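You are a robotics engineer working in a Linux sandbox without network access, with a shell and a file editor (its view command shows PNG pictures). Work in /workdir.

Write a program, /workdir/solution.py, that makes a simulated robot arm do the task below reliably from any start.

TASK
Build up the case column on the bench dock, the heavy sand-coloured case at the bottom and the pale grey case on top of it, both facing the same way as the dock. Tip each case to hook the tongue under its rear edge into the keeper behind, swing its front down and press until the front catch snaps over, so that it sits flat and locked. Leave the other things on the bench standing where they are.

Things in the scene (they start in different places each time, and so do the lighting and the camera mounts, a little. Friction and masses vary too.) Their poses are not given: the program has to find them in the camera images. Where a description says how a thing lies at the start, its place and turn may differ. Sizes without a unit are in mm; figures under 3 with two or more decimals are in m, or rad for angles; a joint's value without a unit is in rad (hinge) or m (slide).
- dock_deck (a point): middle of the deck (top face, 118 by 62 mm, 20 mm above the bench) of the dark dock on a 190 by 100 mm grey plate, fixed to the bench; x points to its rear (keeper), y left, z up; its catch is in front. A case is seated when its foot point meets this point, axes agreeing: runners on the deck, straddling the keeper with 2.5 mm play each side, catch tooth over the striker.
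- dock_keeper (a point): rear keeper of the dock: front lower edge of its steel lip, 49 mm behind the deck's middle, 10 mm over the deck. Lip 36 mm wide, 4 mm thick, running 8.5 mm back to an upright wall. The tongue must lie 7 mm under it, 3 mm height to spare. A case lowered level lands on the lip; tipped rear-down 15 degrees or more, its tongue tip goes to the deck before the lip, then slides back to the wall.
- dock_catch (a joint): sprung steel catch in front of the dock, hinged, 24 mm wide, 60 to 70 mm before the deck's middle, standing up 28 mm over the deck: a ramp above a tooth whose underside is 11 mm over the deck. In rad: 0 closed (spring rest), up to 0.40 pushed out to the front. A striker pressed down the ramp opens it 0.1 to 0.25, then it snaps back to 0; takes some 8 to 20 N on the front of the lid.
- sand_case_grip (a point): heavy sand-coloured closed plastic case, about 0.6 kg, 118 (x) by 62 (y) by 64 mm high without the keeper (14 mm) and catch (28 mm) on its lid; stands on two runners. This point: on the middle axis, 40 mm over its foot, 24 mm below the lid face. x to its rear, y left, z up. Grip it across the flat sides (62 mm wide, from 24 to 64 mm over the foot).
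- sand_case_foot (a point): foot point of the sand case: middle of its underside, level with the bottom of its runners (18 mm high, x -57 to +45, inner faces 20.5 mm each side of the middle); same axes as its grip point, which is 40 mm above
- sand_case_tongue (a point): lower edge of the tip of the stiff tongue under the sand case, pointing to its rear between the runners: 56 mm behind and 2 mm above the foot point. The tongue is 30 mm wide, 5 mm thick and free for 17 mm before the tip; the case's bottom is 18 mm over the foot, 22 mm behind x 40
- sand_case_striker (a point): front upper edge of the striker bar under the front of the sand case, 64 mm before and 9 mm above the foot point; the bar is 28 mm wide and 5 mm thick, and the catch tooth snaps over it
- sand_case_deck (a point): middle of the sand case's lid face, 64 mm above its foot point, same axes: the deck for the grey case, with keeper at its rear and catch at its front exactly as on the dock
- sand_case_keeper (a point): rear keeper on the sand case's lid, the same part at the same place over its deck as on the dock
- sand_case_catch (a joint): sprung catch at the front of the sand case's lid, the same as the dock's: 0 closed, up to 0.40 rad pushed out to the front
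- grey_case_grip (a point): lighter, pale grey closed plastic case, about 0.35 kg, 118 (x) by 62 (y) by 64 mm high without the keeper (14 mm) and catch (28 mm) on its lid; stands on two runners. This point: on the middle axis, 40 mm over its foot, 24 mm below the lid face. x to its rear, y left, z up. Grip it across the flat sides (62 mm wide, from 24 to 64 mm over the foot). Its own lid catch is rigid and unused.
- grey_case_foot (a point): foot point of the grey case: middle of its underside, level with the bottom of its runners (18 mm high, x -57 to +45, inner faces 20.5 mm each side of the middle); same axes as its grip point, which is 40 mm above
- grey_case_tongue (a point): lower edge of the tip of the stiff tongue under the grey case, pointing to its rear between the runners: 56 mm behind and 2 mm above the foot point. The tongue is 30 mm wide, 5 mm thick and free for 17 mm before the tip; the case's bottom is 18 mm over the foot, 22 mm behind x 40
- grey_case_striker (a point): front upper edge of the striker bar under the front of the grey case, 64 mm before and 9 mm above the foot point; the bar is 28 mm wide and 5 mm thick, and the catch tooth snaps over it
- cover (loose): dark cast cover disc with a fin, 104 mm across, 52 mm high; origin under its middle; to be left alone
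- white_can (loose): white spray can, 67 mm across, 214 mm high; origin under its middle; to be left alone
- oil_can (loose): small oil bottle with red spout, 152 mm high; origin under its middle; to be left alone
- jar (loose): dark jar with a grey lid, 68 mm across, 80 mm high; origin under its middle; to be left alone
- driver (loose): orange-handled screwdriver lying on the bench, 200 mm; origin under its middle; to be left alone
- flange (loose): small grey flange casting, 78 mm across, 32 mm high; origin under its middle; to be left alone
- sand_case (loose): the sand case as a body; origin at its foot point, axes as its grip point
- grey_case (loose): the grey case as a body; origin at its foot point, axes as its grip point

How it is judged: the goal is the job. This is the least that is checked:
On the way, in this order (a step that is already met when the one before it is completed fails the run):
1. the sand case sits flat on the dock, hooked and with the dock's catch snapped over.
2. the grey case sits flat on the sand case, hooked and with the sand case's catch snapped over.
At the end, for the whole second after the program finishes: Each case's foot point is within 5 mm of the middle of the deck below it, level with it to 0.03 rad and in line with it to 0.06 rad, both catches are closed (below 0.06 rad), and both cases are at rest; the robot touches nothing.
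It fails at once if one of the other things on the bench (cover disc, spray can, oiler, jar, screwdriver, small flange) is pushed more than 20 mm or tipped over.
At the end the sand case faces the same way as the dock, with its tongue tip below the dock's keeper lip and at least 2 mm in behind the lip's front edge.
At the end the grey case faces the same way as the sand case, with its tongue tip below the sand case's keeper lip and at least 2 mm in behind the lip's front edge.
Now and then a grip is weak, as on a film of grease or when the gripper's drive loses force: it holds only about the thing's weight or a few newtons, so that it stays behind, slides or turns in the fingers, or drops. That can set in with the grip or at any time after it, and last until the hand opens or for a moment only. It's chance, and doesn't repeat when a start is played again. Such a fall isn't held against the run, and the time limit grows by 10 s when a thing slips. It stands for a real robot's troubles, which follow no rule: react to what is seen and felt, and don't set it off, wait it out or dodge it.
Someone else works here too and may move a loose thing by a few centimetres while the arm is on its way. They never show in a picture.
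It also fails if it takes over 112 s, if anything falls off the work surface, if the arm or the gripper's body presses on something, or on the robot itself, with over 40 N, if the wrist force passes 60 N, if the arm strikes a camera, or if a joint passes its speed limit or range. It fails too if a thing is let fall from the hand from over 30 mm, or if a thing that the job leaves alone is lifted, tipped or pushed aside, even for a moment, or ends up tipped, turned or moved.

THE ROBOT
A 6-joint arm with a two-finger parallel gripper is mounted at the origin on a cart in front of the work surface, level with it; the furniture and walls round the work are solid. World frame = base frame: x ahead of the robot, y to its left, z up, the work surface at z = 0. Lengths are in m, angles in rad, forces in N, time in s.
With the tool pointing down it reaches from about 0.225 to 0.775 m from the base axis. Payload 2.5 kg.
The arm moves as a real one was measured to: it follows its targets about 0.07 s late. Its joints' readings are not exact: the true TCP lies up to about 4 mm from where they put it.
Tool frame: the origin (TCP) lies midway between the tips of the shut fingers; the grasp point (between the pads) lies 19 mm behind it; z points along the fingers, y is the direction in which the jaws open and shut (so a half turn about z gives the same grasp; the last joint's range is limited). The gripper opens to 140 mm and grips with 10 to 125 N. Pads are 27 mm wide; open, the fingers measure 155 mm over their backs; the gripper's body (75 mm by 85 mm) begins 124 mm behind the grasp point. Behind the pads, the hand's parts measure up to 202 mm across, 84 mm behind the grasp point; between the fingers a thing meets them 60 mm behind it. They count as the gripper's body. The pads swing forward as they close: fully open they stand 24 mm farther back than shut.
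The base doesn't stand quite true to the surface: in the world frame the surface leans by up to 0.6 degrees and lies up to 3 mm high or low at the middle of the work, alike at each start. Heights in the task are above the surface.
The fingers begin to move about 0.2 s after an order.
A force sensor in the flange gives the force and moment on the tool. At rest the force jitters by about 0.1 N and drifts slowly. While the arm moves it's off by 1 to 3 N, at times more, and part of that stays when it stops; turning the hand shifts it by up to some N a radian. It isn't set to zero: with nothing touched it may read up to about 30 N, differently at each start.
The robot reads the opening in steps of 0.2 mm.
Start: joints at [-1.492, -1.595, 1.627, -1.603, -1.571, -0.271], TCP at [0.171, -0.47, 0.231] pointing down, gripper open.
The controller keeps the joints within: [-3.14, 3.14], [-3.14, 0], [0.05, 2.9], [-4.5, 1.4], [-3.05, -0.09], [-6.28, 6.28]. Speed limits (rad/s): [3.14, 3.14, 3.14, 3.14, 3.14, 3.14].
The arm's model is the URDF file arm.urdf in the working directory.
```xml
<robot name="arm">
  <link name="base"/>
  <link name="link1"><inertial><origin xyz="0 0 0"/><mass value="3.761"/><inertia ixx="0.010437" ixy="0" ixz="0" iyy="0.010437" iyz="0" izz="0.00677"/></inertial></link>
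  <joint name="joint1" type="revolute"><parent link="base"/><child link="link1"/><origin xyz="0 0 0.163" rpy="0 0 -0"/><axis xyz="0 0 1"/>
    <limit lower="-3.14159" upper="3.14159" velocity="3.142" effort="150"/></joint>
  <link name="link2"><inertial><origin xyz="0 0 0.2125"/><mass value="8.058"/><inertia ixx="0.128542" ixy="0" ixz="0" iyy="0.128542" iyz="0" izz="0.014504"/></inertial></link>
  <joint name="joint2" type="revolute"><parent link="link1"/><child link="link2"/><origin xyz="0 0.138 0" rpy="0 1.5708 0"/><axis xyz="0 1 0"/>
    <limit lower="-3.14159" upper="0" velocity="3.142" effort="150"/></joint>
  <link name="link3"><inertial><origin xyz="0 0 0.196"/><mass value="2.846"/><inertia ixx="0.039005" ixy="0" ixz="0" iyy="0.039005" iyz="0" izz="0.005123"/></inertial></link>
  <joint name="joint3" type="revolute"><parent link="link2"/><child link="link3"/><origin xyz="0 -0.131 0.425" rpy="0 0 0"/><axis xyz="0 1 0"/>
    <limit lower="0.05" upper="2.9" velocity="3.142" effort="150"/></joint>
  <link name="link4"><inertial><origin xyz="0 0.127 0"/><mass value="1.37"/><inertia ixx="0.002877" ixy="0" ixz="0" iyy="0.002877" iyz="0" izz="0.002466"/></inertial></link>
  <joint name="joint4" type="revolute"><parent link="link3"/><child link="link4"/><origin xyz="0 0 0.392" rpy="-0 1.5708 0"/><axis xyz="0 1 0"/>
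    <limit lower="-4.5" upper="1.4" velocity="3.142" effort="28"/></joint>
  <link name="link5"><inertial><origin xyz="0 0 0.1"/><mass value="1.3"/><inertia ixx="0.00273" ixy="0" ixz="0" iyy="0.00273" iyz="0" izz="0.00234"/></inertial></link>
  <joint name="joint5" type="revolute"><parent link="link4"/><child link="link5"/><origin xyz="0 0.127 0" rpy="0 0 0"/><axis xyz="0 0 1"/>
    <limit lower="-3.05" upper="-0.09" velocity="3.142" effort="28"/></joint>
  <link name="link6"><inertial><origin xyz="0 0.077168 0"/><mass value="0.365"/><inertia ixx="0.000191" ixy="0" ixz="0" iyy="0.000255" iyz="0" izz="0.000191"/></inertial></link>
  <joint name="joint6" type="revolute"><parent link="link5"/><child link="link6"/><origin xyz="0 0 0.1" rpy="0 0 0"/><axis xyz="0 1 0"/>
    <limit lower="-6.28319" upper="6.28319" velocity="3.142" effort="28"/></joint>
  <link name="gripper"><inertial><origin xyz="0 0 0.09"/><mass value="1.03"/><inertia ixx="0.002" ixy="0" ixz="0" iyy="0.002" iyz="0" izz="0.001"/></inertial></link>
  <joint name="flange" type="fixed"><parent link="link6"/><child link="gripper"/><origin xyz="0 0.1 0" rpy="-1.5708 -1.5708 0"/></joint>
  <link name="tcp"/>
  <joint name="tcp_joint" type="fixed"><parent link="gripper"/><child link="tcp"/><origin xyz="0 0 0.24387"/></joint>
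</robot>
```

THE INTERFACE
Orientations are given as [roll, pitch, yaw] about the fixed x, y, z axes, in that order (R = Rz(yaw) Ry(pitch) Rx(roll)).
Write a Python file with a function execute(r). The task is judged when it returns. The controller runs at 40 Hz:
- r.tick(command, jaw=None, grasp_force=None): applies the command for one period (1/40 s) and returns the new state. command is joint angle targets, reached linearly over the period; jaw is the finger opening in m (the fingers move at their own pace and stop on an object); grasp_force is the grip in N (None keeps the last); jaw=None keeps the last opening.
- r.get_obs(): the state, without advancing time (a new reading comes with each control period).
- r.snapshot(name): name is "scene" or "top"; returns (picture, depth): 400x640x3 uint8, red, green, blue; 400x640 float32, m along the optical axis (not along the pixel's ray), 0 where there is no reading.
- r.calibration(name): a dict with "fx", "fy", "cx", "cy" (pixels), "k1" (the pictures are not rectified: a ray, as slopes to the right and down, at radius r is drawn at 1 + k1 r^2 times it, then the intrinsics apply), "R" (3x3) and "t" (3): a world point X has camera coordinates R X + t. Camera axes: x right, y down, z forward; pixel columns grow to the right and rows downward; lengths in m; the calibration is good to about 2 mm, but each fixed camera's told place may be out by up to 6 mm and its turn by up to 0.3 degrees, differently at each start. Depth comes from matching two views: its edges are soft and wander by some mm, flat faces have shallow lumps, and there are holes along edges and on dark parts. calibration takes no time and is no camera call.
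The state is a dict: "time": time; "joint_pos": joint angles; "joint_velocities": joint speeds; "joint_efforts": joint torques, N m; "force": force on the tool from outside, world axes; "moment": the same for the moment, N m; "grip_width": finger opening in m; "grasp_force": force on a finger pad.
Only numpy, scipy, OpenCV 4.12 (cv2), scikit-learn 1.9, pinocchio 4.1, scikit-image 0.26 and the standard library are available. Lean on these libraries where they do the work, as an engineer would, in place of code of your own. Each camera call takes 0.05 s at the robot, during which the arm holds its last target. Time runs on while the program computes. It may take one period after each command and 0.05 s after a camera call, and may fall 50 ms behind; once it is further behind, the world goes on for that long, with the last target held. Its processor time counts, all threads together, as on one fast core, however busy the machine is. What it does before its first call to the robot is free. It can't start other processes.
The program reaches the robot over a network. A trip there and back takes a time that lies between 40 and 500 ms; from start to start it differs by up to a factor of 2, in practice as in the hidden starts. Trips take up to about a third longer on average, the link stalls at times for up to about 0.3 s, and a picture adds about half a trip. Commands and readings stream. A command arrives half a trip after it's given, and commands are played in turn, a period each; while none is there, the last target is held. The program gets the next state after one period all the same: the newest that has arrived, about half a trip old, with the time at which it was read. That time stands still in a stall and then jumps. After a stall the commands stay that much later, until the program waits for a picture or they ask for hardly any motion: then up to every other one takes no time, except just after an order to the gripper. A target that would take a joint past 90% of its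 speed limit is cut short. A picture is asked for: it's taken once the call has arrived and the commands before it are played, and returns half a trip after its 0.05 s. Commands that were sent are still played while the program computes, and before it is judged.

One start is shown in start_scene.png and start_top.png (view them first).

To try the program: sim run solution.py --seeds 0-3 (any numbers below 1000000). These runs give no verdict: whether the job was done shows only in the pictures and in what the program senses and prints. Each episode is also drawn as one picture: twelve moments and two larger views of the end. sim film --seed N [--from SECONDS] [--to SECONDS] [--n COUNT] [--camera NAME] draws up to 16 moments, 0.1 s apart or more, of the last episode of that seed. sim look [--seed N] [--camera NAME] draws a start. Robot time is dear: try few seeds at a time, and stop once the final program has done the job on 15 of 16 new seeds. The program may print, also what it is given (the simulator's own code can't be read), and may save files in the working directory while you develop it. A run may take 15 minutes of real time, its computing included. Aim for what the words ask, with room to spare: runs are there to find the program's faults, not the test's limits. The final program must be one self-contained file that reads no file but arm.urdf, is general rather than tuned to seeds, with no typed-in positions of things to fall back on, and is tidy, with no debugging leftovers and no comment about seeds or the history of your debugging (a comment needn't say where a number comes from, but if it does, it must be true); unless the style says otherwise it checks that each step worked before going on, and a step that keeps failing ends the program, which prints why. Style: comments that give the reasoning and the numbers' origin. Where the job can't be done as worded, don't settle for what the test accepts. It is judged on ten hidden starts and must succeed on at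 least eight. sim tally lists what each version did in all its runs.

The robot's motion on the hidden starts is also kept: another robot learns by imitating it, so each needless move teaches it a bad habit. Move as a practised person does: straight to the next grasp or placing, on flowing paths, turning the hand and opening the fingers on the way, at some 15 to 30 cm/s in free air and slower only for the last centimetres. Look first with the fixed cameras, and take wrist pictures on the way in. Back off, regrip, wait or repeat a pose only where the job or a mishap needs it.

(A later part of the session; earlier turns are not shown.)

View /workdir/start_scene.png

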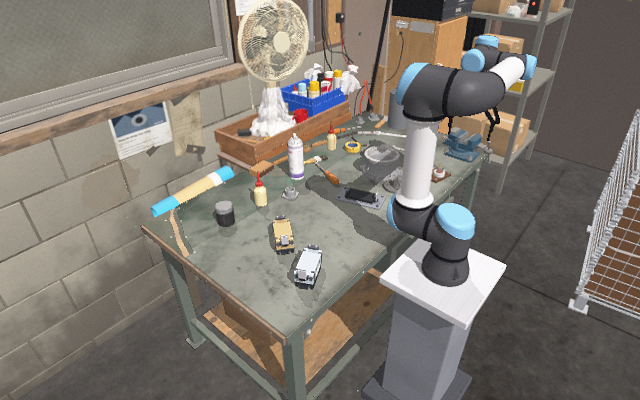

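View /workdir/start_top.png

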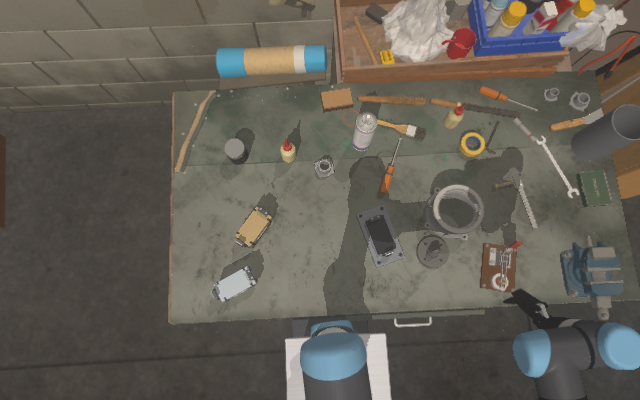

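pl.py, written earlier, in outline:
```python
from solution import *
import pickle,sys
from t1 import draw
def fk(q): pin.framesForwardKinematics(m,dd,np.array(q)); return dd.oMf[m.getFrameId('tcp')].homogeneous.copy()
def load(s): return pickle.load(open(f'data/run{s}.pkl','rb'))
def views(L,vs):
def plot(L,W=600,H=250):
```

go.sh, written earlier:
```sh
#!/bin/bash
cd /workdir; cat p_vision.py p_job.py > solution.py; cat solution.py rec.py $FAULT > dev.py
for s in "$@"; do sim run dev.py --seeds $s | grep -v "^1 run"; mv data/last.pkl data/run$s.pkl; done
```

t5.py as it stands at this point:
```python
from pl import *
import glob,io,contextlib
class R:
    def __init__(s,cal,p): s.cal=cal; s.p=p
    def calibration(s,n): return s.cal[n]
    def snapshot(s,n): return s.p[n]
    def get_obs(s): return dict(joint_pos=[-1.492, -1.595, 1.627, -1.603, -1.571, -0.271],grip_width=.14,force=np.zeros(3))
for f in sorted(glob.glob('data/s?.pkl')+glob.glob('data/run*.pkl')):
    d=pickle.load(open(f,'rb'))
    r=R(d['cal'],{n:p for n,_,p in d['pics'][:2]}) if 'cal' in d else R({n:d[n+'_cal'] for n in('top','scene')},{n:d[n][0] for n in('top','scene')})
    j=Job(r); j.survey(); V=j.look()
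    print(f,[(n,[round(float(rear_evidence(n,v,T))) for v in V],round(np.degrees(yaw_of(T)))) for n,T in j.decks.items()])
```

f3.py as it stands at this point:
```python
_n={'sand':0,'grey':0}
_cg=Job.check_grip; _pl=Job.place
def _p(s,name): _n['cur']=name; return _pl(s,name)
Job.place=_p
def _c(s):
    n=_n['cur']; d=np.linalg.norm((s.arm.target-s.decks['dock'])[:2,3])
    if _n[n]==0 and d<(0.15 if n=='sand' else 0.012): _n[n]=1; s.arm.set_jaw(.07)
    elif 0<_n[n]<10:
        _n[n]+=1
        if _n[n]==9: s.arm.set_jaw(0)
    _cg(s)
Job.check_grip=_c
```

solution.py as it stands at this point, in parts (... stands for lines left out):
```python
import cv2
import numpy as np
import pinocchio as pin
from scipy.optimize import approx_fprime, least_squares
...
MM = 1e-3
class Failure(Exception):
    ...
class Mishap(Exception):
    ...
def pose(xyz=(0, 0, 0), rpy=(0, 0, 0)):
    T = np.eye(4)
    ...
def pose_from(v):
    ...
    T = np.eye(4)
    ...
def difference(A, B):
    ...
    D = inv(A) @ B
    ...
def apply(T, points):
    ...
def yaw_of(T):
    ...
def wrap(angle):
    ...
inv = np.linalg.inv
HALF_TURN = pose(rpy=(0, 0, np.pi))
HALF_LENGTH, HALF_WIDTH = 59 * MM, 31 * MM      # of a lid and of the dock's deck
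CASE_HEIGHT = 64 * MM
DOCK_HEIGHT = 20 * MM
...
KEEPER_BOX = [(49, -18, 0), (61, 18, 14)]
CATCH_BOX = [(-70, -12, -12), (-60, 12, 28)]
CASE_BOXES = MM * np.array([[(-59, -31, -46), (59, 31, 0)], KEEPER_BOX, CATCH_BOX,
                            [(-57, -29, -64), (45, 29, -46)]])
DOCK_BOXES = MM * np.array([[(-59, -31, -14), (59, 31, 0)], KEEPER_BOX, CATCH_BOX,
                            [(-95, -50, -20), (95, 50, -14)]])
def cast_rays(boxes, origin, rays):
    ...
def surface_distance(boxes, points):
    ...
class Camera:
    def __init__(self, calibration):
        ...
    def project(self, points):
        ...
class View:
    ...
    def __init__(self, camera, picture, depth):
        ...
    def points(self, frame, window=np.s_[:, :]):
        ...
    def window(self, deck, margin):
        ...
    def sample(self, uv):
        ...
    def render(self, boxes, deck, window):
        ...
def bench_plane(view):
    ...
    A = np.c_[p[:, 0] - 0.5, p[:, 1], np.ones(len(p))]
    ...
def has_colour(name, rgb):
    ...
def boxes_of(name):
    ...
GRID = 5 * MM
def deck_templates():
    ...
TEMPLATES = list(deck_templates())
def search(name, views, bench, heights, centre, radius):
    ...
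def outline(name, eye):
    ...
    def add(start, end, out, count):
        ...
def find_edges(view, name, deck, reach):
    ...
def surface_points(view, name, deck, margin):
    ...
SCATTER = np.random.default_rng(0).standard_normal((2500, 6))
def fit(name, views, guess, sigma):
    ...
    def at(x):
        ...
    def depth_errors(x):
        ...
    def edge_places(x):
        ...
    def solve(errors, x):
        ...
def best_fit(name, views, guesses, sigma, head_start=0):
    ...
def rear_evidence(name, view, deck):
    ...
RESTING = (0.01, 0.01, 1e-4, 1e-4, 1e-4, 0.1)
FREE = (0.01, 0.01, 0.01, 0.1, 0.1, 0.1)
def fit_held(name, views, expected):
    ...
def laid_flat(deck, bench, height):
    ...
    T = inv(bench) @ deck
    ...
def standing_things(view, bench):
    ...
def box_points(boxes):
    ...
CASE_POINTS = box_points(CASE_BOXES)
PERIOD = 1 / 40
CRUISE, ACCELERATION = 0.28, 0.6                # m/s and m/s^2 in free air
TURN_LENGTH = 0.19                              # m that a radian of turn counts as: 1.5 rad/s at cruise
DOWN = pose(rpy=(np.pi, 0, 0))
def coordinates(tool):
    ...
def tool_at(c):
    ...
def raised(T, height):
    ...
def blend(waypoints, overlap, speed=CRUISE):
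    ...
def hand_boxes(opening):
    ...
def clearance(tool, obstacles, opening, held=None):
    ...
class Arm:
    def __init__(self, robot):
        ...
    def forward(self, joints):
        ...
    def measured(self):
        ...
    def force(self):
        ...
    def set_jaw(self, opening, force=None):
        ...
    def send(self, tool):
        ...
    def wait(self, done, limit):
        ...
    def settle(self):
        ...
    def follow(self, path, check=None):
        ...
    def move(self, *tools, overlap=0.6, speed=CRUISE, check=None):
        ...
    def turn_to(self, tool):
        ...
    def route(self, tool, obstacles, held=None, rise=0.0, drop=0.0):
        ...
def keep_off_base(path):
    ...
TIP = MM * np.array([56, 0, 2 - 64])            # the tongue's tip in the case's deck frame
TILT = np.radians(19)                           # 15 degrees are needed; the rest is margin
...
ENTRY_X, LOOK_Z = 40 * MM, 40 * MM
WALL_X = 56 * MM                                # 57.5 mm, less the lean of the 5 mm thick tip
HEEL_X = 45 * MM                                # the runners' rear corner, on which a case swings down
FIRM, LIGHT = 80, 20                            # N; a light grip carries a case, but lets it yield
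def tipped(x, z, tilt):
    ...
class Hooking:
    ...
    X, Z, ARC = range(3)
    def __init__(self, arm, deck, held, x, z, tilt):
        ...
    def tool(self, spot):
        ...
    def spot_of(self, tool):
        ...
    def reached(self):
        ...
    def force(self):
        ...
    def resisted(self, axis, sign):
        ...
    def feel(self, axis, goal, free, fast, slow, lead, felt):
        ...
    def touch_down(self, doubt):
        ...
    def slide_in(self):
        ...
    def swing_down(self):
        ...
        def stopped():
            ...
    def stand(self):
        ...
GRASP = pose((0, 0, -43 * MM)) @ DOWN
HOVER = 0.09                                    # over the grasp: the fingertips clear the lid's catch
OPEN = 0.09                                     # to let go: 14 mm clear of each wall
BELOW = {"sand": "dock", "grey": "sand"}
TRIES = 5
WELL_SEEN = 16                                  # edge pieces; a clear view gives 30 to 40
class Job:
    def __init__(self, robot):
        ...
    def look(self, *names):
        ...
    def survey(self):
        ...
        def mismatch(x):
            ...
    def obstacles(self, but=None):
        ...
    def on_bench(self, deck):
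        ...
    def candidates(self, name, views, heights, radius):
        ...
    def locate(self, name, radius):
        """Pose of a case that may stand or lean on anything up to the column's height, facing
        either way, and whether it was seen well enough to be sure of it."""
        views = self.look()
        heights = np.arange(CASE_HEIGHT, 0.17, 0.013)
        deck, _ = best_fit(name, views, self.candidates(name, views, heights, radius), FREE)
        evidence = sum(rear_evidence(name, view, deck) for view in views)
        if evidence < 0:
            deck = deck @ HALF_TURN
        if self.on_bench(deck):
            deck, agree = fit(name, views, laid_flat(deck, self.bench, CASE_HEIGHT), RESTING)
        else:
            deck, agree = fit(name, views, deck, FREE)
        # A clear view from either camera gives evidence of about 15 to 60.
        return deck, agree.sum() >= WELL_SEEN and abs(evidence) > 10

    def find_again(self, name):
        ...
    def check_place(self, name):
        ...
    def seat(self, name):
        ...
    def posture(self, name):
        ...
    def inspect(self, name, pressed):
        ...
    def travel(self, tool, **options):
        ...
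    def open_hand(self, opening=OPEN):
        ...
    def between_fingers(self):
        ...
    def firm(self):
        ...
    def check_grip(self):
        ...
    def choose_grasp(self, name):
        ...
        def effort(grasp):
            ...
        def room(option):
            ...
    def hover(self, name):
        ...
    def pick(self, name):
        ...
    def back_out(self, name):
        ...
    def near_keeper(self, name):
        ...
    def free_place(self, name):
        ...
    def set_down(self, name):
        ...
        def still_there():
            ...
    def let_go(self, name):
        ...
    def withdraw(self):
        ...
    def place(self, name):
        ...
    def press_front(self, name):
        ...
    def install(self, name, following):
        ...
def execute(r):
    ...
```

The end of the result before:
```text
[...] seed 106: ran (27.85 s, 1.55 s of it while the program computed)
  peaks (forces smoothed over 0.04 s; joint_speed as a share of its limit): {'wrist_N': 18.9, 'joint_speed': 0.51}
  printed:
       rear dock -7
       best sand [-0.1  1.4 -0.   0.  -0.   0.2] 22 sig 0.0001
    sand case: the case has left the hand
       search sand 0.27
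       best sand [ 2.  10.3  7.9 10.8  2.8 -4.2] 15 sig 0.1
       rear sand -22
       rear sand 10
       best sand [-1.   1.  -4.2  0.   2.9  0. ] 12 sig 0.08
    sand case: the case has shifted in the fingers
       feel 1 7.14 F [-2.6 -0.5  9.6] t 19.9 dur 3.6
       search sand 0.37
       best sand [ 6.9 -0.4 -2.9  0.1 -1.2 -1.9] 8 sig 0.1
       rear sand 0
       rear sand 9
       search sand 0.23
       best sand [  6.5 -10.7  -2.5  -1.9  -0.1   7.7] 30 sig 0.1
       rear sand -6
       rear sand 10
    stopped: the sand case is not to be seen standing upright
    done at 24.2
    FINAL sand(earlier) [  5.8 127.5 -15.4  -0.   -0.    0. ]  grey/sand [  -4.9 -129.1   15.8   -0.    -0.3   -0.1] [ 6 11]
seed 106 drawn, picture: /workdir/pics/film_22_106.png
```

```bash
cd /workdir; python pl.py f 106
```

View /workdir/pics/m.png

View /workdir/pics/film_22_106.png

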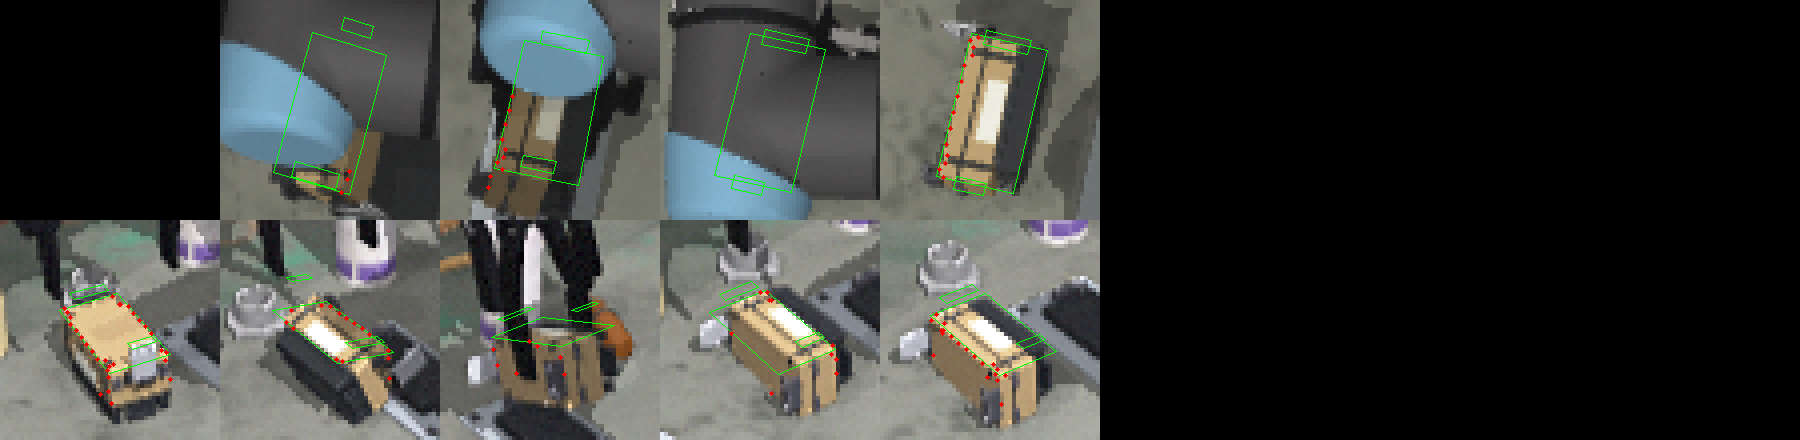

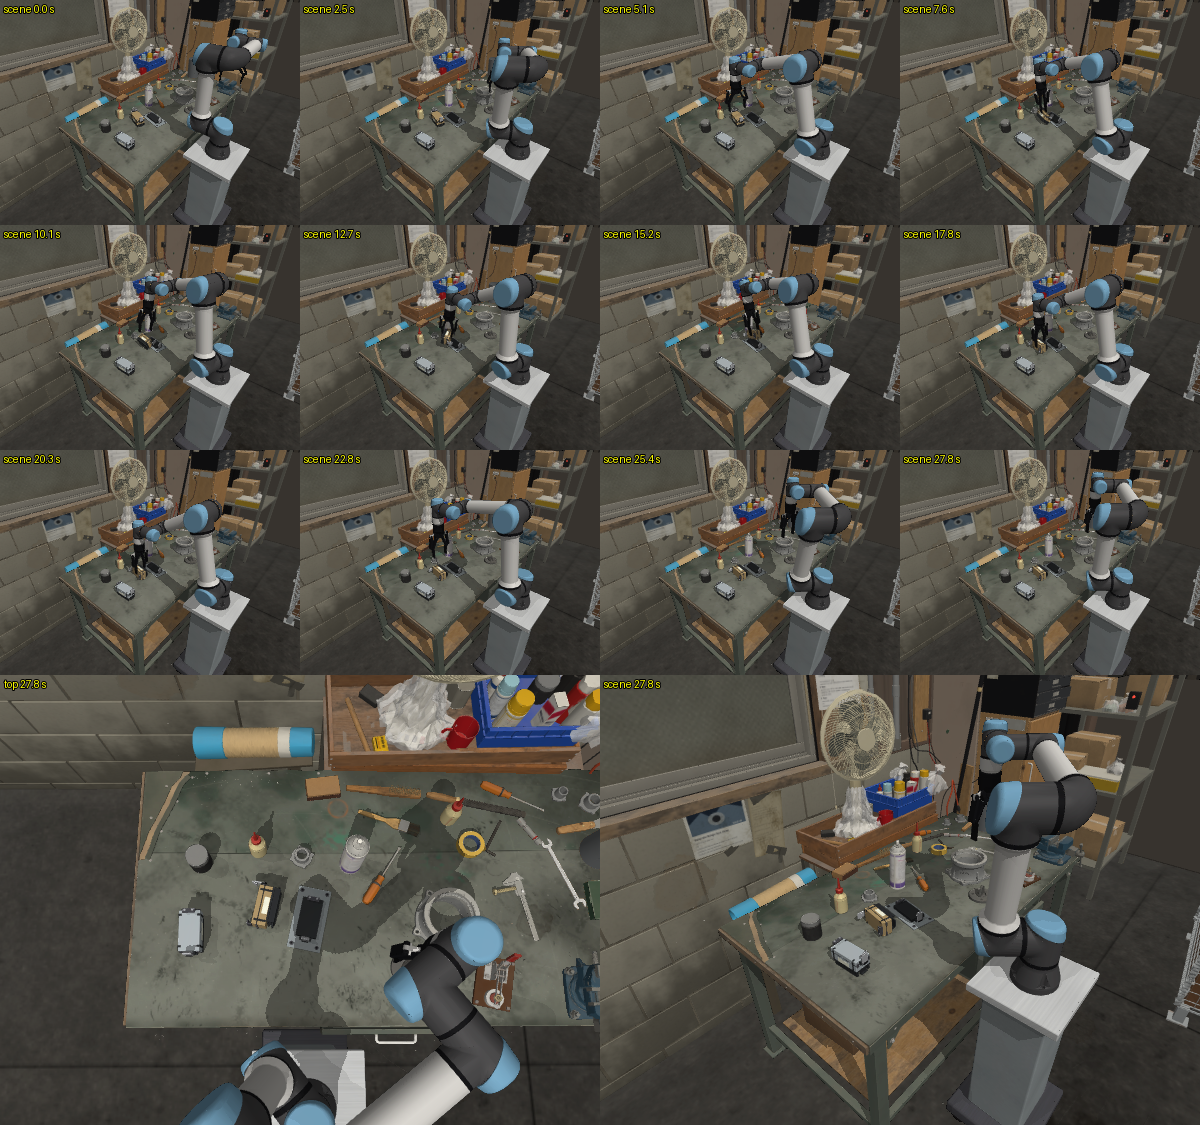

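```bash
cd /workdir; cp data/run106.pkl data/side106.pkl; python - <<'E'
s=open('p_vision.py').read()
s=s.replace("RESTING =",'''def lid_share(name, views, deck):
    """Of the lid's pixels that nothing hides, the share with the right colour and depth."""
    good = total = 0
    for view in views:
        window = view.window(deck, 0)
        expected, box, axis = view.render(CASE_BOXES, deck, window)
        behind = view.depth[window] - expected
        lid = (box == 0) & (axis == 2) & (behind > -0.015)
        good += (lid & (behind < 0.015) & has_colour(name, view.colour[window])).sum()
        total += lid.sum()
    return good / max(total, 1)


RESTING =''',1)
open('p_vision.py','w').write(s)
E
cat p_vision.py p_job.py > solution.py; cat > t11.py <<'E'
from pl import *
import glob
for f in sorted(glob.glob('data/run*.pkl')):
    L=pickle.load(open(f,'rb')); last={}
    for e in L['ev']:
        if e[0]=='fit' and e[1]>2 and e[5][4] in (.1,.0001): last[e[1],e[2]]=e
    print(f,[(e[2],round(float(lid_share(e[2],views(L,e[3]),e[6])),2),int(np.sum(e[7]))) for e in last.values()])
E
python t11.py
```

```text
data/run0.pkl [('sand', 0.9, 33), ('grey', 0.95, 26)]
data/run100.pkl [('sand', 0.96, 32), ('grey', 0.97, 32)]
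data/run101.pkl [('sand', 0.9, 29), ('grey', 0.96, 34)]
data/run102.pkl [('sand', 0.93, 26), ('grey', 0.92, 30)]
data/run103.pkl [('sand', 0.95, 31), ('grey', 0.99, 33)]
data/run104.pkl [('sand', 0.92, 23), ('grey', 0.9, 32)]
data/run105.pkl [('sand', 0.94, 25), ('sand', 0.91, 26), ('sand', 0.88, 27), ('grey', 0.94, 34)]
data/run106.pkl [('sand', 0.91, 22), ('sand', 0.5, 18), ('sand', 0.49, 9), ('sand', 0.39, 21)]
data/run11.pkl [('sand', 0.94, 26), ('grey', 0.94, 25)]
data/run14.pkl [('sand', 0.91, 23), ('grey', 0.93, 21)]
data/run17.pkl [('sand', 0.94, 31), ('grey', 0.94, 25)]
data/run18.pkl [('sand', 0.88, 22), ('sand', 0.91, 36), ('sand', 0.92, 28), ('sand', 0.89, 55), ('grey', 0.93, 21), ('grey', 0.96, 32), ('grey', 0.92, 33)]
data/run2.pkl [('sand', 0.89, 30), ('grey', 0.93, 35)]
data/run3.pkl [('sand', 0.92, 27), ('grey', 0.94, 37)]
```

```bash
cd /workdir; python - <<'E'
s=open('p_job.py').read()
s=s.replace('''        return deck, agree.sum() >= WELL_SEEN and abs(evidence) > 10''','''        # An upright case shows 0.9 of its lid, one on its side only half as much.
        return deck, agree.sum() >= WELL_SEEN and abs(evidence) > 10 and lid_share(name, views, deck) > 0.72''')
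open('p_job.py','w').write(s)
E
sed -i "s/(0.15 if n=='sand' else 0.012)/0.012/" f3.py; sed -i 's/abs(s)<13/abs(s)<5/' rec.py; FAULT=f3.py ./go.sh 106; python pl.py f 106
```

View /workdir/pics/m.png

```text
seed 106: ran (48.88 s, 1.8 s of it while the program computed)
  peaks (forces smoothed over 0.04 s; joint_speed as a share of its limit): {'wrist_N': 27.63, 'joint_speed': 0.34}
  printed:
       best sand [-0.1  1.4 -0.   0.  -0.   0.2] 22 sig 0.0001
    sand case: the case has left the hand
       best sand [ 3.  -0.9 -1.8  0.4  5.9  2.2] 55 sig 0.1
       rear sand 29
       rear sand 26
       best sand [ 0.2  0.7 -1.2  0.  -0.1 -0.1] 29 sig 0.08
       feel 1 -0.53 F [-1.1  0.   3.7] t 17.3 dur 1.6
       feel 0 58.51 F [-3.7 -0.7 -0.1] t 19.1 dur 1.75
       feel 2 -1.27 F [-1.7  0.7 10.5] t 21.8 dur 2.675
       best sand [ 0.2  0.4 -0.7 -0.   0.4 -0.5] 56 sig 0.025
    the sand case is seated and locked
       best grey [-0.5  0.6  0.  -0.   0.  -0.9] 35 sig 0.0001
    grey case: the case has left the hand
       best grey [19.7 -5.2  0.9  0.4 13.  -0.7] 54 sig 0.1
       rear grey 40
       rear grey 23
       best grey [ 0.   0.6 -0.2  0.  -0.7 -0. ] 30 sig 0.08
       feel 1 -0.81 F [-1.4  0.1  4.4] t 38.6 dur 1.675
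       feel 0 59.22 F [-3.7 -0.4  0.2] t 40.5 dur 1.85
       feel 2 -0.56 F [-1.1  0.7  9.3] t 43.4 dur 2.925
       best grey [ 1.8  0.1 -0.5 -0.  -0.5 -0.2] 60 sig 0.025
    the grey case is seated and locked
    done at 45.3
    FINAL sand(earlier) [ 0.2  0.4  0.   0.  -0.  -0.5]  grey/sand [ 2.   0.2 -1.  -0.  -0.8 -0.1] [27 33]
seed 106 drawn, picture: /workdir/pics/film_23_106.png
```

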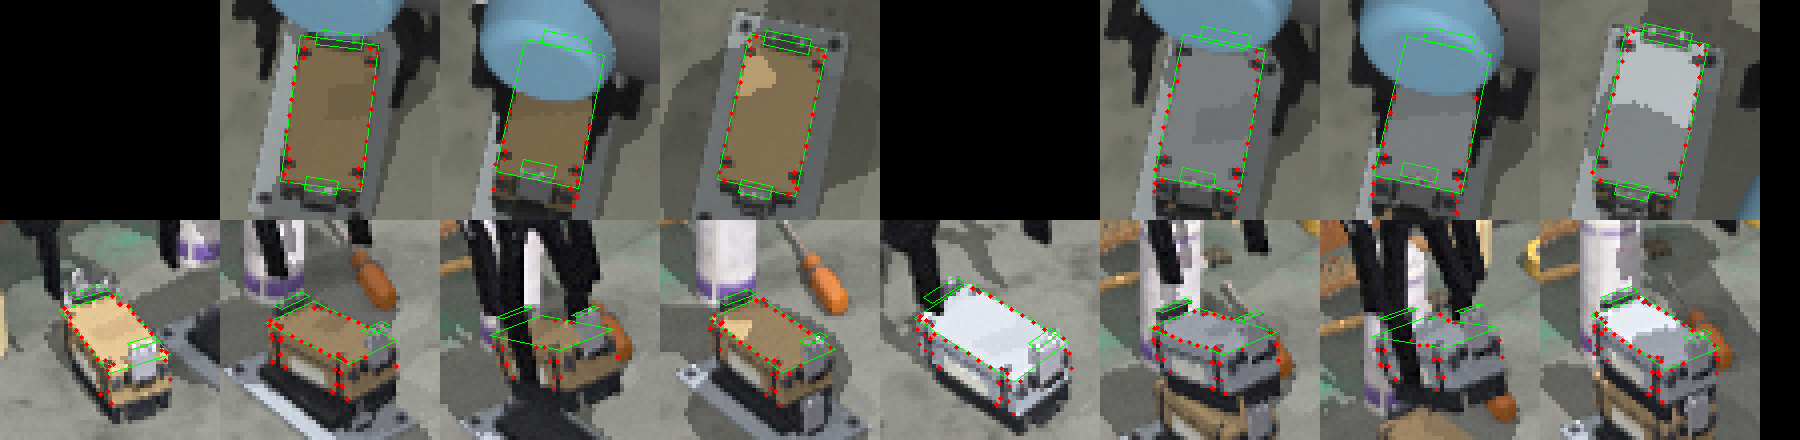

